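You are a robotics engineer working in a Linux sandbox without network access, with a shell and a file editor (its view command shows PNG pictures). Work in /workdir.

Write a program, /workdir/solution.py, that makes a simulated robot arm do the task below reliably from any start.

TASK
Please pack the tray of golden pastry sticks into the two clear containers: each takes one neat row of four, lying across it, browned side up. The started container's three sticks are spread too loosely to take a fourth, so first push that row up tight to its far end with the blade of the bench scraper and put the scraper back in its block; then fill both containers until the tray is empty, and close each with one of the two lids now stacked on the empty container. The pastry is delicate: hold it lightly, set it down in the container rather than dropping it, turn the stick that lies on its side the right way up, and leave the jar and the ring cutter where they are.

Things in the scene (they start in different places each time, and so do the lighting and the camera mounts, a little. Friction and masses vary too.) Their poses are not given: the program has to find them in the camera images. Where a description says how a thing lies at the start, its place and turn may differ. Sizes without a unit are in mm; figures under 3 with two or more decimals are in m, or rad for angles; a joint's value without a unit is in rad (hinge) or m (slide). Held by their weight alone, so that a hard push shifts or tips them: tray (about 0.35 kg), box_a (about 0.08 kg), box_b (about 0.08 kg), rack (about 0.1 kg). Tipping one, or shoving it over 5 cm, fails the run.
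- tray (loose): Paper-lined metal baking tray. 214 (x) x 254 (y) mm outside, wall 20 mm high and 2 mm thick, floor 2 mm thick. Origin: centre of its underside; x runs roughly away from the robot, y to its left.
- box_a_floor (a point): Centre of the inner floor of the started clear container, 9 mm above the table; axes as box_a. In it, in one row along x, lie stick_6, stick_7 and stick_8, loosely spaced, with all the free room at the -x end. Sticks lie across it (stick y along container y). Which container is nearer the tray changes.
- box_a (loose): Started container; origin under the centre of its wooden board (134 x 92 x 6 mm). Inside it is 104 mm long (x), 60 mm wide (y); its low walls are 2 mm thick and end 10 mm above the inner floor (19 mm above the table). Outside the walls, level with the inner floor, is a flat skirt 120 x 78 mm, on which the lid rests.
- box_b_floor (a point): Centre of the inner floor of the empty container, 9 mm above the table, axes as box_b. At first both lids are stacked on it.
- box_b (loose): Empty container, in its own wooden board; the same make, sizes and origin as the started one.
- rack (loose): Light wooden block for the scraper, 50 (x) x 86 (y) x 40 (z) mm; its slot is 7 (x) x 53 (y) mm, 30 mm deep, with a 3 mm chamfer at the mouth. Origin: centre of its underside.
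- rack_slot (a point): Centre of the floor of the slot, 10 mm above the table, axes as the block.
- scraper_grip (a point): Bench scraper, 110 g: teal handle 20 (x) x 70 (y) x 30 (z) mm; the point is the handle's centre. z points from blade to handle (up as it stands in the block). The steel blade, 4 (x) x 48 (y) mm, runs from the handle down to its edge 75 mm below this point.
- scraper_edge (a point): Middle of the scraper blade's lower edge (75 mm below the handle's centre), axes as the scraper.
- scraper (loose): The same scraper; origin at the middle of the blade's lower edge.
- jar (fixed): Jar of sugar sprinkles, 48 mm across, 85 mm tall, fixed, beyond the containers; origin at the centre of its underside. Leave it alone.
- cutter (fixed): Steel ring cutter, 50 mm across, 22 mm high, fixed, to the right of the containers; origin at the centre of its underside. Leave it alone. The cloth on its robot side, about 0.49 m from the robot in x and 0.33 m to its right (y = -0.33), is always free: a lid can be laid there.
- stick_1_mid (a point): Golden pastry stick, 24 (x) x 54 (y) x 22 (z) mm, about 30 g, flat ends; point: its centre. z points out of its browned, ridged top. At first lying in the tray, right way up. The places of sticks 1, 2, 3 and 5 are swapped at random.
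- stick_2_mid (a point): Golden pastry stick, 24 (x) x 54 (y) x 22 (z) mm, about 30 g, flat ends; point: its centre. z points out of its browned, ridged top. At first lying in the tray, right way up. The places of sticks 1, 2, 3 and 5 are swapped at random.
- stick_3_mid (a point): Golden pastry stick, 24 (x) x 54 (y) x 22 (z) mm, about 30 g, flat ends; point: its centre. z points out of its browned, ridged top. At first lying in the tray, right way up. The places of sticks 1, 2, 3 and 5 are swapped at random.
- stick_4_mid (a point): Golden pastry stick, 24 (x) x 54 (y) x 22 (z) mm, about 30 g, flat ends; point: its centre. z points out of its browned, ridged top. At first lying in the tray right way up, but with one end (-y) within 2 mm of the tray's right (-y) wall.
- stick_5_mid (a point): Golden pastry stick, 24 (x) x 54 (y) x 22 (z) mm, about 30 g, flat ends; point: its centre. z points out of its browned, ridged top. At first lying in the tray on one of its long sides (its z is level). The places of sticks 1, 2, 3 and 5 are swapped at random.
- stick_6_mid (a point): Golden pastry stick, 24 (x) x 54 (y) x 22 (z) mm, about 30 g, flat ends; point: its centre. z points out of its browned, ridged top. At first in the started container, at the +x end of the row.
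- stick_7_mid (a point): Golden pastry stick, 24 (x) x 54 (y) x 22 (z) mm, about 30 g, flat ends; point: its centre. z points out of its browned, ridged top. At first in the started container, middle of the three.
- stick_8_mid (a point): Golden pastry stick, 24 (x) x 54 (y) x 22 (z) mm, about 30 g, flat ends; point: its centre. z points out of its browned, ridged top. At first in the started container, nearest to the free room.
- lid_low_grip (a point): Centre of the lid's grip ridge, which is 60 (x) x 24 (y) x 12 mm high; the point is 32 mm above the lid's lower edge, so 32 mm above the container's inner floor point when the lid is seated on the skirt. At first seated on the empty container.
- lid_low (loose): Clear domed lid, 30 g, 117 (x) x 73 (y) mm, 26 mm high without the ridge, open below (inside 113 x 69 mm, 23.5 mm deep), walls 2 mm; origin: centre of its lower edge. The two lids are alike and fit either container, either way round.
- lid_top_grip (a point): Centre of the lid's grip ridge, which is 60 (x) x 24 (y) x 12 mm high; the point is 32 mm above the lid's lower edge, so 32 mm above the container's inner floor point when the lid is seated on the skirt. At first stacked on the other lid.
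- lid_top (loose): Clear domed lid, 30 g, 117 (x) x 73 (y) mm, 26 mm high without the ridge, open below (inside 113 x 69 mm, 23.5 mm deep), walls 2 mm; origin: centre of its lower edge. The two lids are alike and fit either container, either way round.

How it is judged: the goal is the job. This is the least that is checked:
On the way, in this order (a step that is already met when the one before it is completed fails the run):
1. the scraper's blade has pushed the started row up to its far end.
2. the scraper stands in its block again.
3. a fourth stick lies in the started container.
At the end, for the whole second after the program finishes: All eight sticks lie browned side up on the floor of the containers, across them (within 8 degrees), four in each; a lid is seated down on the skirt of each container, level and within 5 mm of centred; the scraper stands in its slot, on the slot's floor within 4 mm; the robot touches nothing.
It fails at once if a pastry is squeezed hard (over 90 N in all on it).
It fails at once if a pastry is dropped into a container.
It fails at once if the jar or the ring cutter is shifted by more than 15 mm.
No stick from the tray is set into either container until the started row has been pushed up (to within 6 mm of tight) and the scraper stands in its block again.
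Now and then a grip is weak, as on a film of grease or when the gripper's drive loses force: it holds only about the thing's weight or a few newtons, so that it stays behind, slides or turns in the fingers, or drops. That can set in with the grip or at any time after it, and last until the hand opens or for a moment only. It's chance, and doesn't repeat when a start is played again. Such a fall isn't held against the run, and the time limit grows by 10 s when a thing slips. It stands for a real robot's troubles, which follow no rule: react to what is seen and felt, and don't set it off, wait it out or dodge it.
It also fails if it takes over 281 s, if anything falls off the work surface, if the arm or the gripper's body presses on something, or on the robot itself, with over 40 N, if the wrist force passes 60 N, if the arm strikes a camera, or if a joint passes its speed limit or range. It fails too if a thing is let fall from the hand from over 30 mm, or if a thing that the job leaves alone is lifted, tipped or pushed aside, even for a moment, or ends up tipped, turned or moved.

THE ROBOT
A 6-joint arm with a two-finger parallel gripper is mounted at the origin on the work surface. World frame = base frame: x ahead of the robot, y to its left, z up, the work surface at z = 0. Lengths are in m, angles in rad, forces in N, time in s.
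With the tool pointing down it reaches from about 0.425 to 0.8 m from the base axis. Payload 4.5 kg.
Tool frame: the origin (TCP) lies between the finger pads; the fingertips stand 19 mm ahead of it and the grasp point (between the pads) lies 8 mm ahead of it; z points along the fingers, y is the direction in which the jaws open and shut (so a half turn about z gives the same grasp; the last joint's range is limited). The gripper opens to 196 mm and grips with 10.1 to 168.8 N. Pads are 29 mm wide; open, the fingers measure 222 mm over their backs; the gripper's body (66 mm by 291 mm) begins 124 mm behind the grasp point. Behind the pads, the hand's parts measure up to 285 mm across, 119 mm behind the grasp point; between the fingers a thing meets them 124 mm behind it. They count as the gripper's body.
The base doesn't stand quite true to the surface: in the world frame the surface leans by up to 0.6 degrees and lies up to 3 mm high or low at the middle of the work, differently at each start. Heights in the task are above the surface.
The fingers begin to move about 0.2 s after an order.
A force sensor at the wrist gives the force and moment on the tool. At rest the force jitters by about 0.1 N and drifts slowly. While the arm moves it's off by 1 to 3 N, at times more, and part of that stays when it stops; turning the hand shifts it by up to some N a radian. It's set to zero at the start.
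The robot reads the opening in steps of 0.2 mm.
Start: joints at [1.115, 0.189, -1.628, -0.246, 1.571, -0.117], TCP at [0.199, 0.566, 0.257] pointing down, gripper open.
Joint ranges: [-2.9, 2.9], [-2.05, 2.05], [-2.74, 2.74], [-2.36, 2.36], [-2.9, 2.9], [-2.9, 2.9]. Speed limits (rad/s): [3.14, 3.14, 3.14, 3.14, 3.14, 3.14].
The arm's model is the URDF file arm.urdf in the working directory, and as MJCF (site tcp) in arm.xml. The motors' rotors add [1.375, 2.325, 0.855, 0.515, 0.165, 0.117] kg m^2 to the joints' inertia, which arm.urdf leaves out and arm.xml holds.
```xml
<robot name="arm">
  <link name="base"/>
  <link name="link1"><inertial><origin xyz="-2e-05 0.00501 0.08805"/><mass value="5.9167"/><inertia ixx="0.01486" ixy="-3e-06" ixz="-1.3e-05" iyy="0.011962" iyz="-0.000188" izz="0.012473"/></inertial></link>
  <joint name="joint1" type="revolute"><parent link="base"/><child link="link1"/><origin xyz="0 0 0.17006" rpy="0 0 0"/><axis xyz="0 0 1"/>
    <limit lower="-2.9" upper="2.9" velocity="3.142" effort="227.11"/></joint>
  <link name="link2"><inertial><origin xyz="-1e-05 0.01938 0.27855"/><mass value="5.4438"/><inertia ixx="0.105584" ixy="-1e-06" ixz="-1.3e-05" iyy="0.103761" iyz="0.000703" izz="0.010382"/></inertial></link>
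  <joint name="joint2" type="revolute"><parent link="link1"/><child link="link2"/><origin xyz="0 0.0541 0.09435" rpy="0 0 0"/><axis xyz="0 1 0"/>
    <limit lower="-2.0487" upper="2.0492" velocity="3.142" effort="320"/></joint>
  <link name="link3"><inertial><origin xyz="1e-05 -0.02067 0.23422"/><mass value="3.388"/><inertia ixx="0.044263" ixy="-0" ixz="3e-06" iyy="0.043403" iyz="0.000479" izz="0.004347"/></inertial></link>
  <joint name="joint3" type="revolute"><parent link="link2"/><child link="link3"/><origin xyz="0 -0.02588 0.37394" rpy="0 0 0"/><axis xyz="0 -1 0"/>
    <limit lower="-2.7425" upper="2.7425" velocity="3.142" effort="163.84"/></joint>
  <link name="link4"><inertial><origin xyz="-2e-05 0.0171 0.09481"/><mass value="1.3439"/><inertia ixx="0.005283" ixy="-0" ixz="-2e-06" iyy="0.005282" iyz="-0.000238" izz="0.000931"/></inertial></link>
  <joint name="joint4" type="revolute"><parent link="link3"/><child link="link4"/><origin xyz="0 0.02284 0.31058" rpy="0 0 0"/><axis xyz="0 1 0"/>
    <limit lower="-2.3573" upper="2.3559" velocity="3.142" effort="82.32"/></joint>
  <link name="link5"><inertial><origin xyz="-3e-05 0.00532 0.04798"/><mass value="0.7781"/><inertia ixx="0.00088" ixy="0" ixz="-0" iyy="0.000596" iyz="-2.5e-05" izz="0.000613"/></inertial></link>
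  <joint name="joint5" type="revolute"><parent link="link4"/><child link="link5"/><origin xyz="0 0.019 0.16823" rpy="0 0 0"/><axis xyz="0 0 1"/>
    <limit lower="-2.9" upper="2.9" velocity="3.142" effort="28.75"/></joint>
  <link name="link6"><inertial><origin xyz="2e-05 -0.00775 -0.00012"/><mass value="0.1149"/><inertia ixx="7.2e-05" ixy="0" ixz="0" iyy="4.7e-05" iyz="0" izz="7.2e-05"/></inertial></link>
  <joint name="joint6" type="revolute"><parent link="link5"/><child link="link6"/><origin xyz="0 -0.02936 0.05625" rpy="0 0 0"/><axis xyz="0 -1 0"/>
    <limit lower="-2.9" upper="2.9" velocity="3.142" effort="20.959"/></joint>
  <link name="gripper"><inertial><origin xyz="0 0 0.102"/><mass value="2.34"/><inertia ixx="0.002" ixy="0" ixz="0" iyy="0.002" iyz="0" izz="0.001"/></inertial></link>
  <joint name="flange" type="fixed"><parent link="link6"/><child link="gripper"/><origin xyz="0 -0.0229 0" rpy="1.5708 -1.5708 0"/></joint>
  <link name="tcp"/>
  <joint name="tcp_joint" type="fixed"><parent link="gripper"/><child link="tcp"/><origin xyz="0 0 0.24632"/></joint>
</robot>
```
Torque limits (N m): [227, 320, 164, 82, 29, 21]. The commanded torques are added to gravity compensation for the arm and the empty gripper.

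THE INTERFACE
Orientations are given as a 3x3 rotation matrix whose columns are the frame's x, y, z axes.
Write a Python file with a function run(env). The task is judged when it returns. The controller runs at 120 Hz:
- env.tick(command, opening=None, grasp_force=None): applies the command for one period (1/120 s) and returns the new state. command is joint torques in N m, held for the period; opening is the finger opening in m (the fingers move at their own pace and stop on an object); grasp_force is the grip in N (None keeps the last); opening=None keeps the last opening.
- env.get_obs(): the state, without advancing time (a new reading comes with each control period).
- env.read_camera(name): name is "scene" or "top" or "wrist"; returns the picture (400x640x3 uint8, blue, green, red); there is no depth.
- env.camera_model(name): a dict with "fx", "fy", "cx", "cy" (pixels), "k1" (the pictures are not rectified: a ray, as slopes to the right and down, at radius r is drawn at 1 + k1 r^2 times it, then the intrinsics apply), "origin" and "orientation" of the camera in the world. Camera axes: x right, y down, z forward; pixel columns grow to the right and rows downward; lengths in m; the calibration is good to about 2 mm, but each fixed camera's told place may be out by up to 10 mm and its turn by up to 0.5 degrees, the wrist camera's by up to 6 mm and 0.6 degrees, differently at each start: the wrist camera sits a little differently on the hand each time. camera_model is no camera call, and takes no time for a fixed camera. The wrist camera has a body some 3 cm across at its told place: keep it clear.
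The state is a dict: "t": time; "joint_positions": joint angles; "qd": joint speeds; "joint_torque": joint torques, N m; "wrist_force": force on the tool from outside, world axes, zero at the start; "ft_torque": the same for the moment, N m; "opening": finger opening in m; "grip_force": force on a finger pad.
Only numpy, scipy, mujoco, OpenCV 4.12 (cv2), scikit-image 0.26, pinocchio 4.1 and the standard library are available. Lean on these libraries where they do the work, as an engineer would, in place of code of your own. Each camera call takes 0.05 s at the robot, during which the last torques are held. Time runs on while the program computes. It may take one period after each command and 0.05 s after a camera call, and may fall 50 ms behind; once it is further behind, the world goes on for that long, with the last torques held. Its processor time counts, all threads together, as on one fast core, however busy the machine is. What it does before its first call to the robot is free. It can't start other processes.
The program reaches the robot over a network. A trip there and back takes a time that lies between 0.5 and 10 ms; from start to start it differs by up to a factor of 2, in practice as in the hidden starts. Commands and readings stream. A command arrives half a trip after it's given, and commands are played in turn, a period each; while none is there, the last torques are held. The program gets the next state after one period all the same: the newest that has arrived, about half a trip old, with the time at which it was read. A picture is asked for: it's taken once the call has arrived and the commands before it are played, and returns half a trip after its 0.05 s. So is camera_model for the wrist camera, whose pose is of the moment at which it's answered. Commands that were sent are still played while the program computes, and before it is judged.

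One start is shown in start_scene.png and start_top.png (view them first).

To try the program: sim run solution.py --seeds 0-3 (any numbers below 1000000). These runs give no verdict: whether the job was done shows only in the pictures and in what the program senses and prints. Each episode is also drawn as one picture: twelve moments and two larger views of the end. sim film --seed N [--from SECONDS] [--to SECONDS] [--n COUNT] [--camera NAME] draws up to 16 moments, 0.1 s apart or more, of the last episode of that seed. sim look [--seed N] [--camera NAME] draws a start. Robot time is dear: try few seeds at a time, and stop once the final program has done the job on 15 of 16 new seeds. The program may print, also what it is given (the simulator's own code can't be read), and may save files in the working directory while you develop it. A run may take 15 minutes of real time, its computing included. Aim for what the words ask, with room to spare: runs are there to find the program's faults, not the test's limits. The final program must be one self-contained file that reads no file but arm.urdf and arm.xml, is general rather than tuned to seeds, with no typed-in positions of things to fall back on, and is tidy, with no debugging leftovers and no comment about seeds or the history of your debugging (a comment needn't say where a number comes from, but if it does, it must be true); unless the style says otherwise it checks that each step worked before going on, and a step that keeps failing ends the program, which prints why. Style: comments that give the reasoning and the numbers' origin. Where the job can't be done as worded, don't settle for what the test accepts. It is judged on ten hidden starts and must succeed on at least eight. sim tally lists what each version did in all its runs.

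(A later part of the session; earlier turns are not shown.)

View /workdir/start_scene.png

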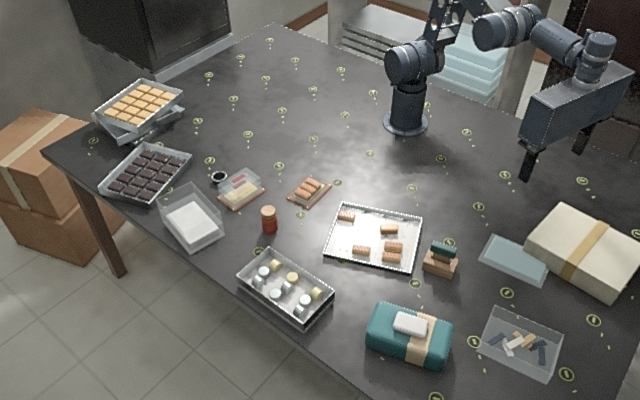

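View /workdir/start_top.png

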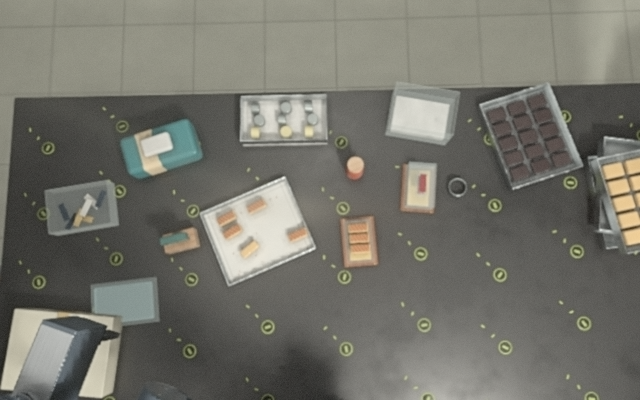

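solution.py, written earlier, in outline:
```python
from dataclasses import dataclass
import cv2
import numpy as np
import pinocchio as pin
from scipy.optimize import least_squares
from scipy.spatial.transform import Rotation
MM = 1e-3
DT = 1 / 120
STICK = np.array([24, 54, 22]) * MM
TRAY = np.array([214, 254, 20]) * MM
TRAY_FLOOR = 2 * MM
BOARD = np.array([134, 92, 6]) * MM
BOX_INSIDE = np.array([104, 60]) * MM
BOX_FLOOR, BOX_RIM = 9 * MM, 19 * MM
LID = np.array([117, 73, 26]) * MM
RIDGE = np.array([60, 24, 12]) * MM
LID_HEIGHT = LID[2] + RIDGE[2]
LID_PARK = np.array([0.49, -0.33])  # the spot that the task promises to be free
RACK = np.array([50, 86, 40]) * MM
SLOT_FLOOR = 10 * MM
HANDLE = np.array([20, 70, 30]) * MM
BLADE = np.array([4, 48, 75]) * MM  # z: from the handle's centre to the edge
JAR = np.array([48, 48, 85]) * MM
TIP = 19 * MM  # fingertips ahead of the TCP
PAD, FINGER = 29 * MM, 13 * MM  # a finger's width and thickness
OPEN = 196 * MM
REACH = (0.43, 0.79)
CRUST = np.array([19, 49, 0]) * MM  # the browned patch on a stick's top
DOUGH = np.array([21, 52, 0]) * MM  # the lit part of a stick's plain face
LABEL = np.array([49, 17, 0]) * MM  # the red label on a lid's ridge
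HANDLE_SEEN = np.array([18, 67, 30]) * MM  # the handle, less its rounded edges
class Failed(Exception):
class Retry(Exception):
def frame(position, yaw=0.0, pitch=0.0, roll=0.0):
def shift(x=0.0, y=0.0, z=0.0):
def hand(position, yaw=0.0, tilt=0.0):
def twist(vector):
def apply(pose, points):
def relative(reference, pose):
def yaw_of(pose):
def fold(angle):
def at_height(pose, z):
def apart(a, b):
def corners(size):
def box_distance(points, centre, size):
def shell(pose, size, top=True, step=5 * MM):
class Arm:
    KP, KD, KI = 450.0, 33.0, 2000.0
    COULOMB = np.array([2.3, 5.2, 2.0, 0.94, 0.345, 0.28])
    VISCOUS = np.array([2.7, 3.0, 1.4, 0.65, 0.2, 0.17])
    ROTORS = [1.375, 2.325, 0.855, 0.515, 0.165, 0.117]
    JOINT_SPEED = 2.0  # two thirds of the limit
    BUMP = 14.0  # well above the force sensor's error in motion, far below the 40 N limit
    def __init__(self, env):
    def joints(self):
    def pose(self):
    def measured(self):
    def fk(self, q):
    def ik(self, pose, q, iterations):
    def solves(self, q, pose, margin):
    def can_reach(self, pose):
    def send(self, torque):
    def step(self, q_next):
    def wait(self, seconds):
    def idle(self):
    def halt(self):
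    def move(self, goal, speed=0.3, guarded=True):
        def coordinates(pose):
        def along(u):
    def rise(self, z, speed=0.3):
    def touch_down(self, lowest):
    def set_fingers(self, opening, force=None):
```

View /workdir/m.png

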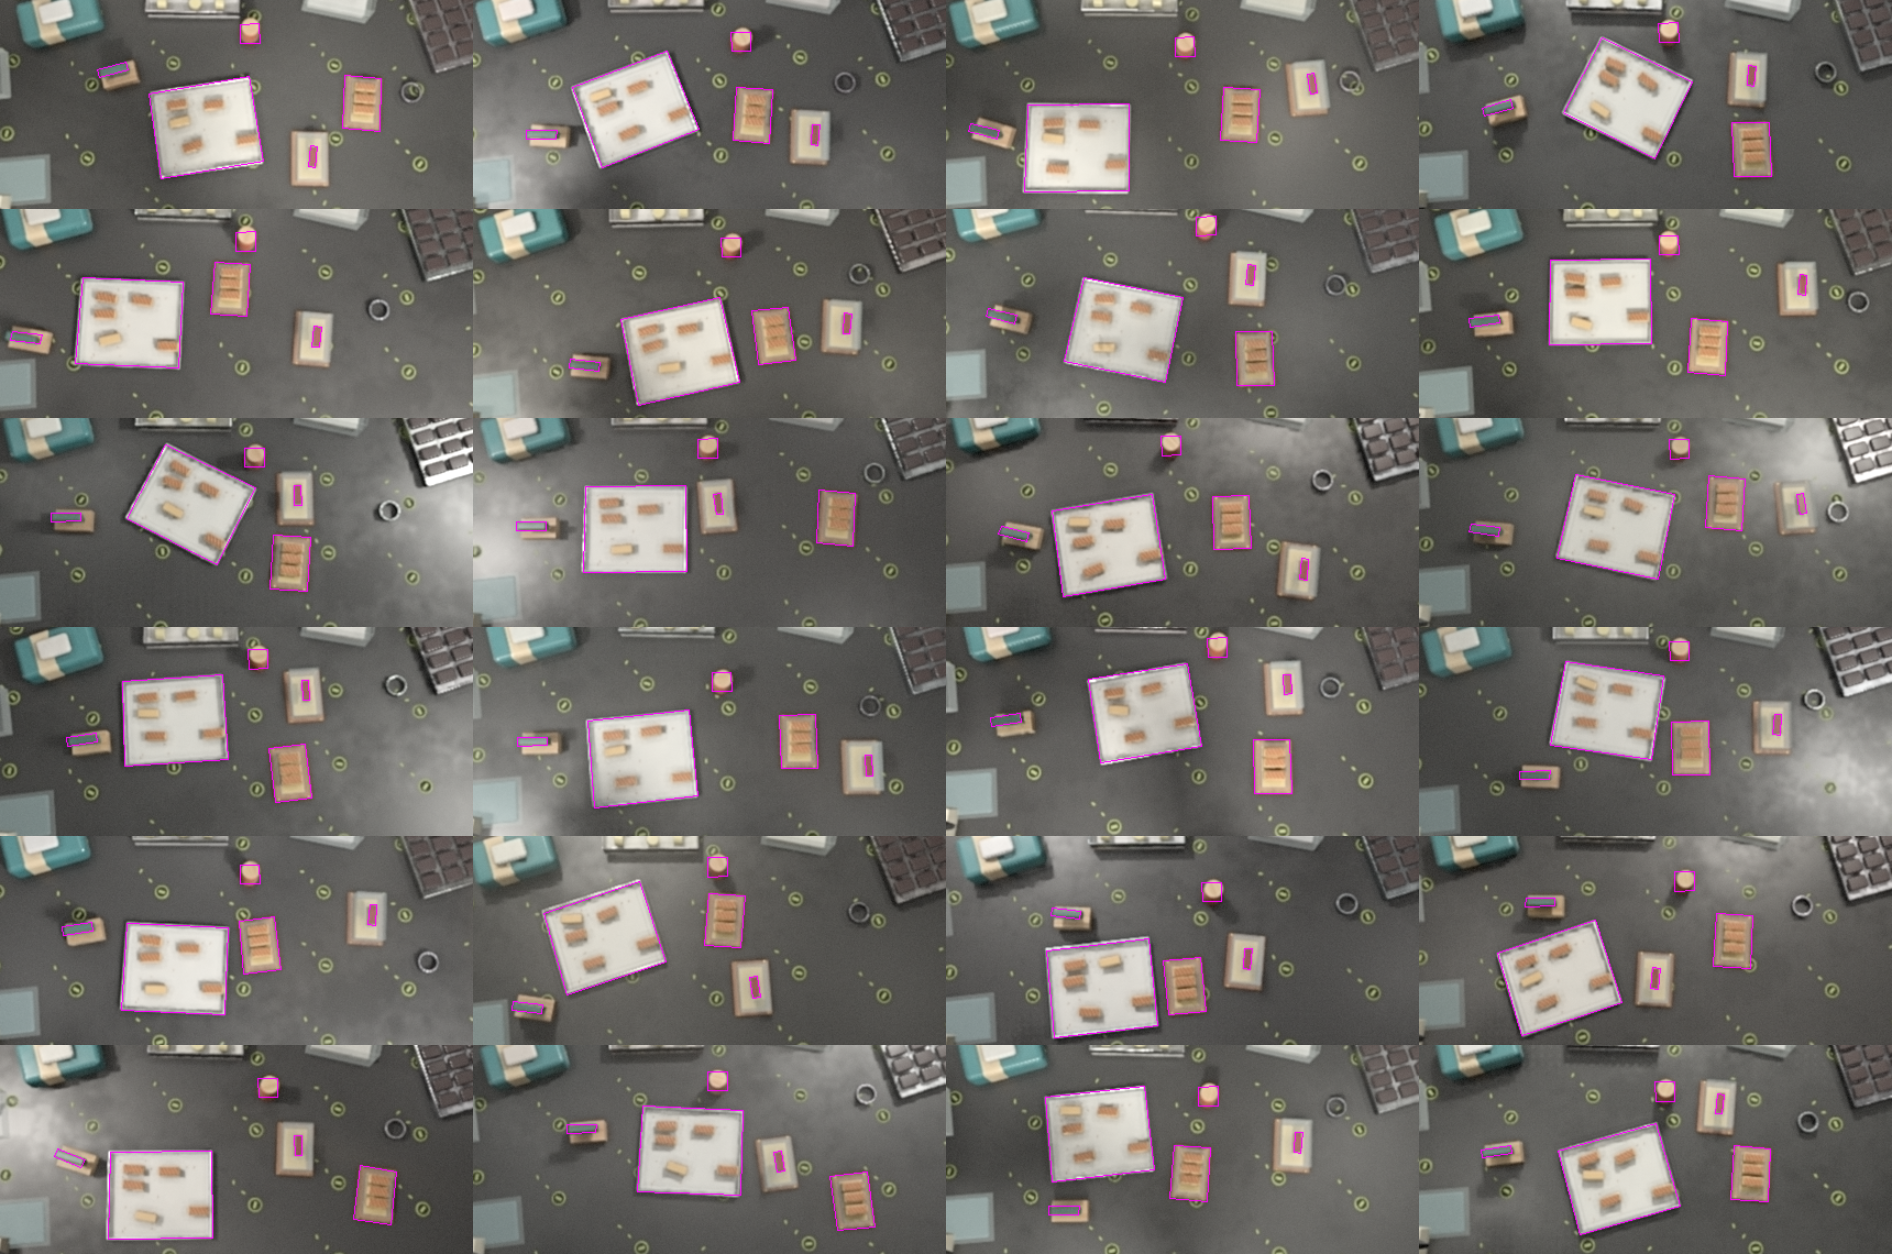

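```bash
cd /workdir; cat > dev/wrap.py <<'EOF'
import sys,pickle,glob,traceback,time,importlib; sys.path.insert(0,'/workdir')
import numpy as np, solution as S
importlib.reload(S)
def run(env):
    R=dict(views=[],fits=[],log=[],ev=[]); P=[]
    vi=S.View.__init__
    def init(s,image,lens,camera,tool=None,opening=None):
        vi(s,image,lens,camera,tool,opening); s.n=len(R['views']); R['views'].append((image,lens,camera,tool,opening,env.get_obs()['t']))
    S.View.__init__=init
    f0=S.fit
    def fit(views,ch,pose,size,*a,**k):
        p,q=f0(views,ch,pose,size,*a,**k); R['fits'].append(([v.n for v in views],ch,pose,p,size,q)); return p,q
    S.fit=fit
    s0=S.Arm.send
    def send(s,t):
        s0(s,t); o=s.obs; R['log'].append((o['t'],o['opening'],o['grip_force'],*o['wrist_force'],*o['joint_positions'],*s.q,s.opening,s.held_width or 0))
    S.Arm.send=send
    t0=S.Arm.touch_down
    def td(s,low,*a,**k):
        h=t0(s,low,*a,**k); R['ev'].append('%.1f touch %s'%(s.obs['t'],None if h is None else round((h-low)*1000-3,2))); return h
    S.Arm.touch_down=td
    g0=S.Arm.grip
    def g(s,w,f):
        g0(s,w,f); R['ev'].append('%.1f grip %.1f %.1fN'%(s.obs['t'],s.obs['opening']*1000,s.obs['grip_force']))
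    S.Arm.grip=g
    try: S.run(env)
    except Exception: print(traceback.format_exc())
    print(' | '.join(R['ev']))
    n='data/r_%d_%d.pkl'%(time.time()%100000,int(R['views'][0][0].sum())%1000); print(n)
    R['log']=np.array(R['log']); pickle.dump(R,open(n,'wb'))
EOF
cat > dev/show.py <<'EOF'
import sys,pickle; sys.path.insert(0,'/workdir')
from solution import *
R=pickle.load(open(sys.argv[1],'rb')); t0,t1=float(sys.argv[2]),float(sys.argv[3]); out=[]
for n,(im,lens,cam,tool,op,t) in enumerate(R['views']):
    if not t0<=t<=t1: continue
    v=View(im,lens,cam,tool,op); big=cv2.resize(im,None,fx=2,fy=2,interpolation=cv2.INTER_CUBIC)
    for vs,ch,p0,p,size,q in R['fits']:
        if n in vs:
            pts,_=outline(size,relative(p,cam)[:3,3])
            for u in v.project(apply(p,pts))[::2]: cv2.circle(big,tuple((u*2+.5).round().astype(int)),1,(0,255,0) if q>.45 else (0,0,255),-1)
            cv2.putText(big,'%.2f'%q,tuple((v.project(p[:3,3])*2).astype(int)),0,.5,(255,0,0),2)
    big=big[:550,240:1040].copy(); cv2.putText(big,'%d t=%.1f'%(n,t),(5,25),0,.9,(0,255,255),2); out.append(big)
k=3 if len(out)<=9 else 4 if len(out)<=20 else 6
while len(out)%k: out.append(out[0]*0)
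m=np.vstack([np.hstack(out[i:i+k]) for i in range(0,len(out),k)]); s=2000/m.shape[1]
cv2.imwrite('m.png',cv2.resize(m,None,fx=s,fy=s,interpolation=cv2.INTER_AREA))
EOF
time sim run dev/wrap.py --seeds 0
```

```text
seed 0: ran (18.47 s, 0.79 s of it while the program computed)
  peaks (forces smoothed over 0.04 s; joint_speed as a share of its limit): {'wrist_N': 6.66, 'joint_speed': 0.63}
  printed:
     11.2 s  calibrated to 0.37 mm
     14.3 s  pushing the row up: the block's outline does not fit (38 %)
     15.1 s  pushing the row up: the block's outline does not fit (38 %)
     15.9 s  pushing the row up: the block's outline does not fit (36 %)
     16.7 s  pushing the row up: the block's outline does not fit (35 %)
     17.0 s  stopped: pushing the row up went wrong 4 times
    
    data/r_25649_896.pkl
seed 0 drawn, picture: /workdir/pics/film_3_0.png
1 run

real	0m14.924s
user	0m0.024s
sys	0m0.000s
```

```bash
cd /workdir; python3 dev/show.py data/r_25649_896.pkl 9 15.2
```

View /workdir/m.png

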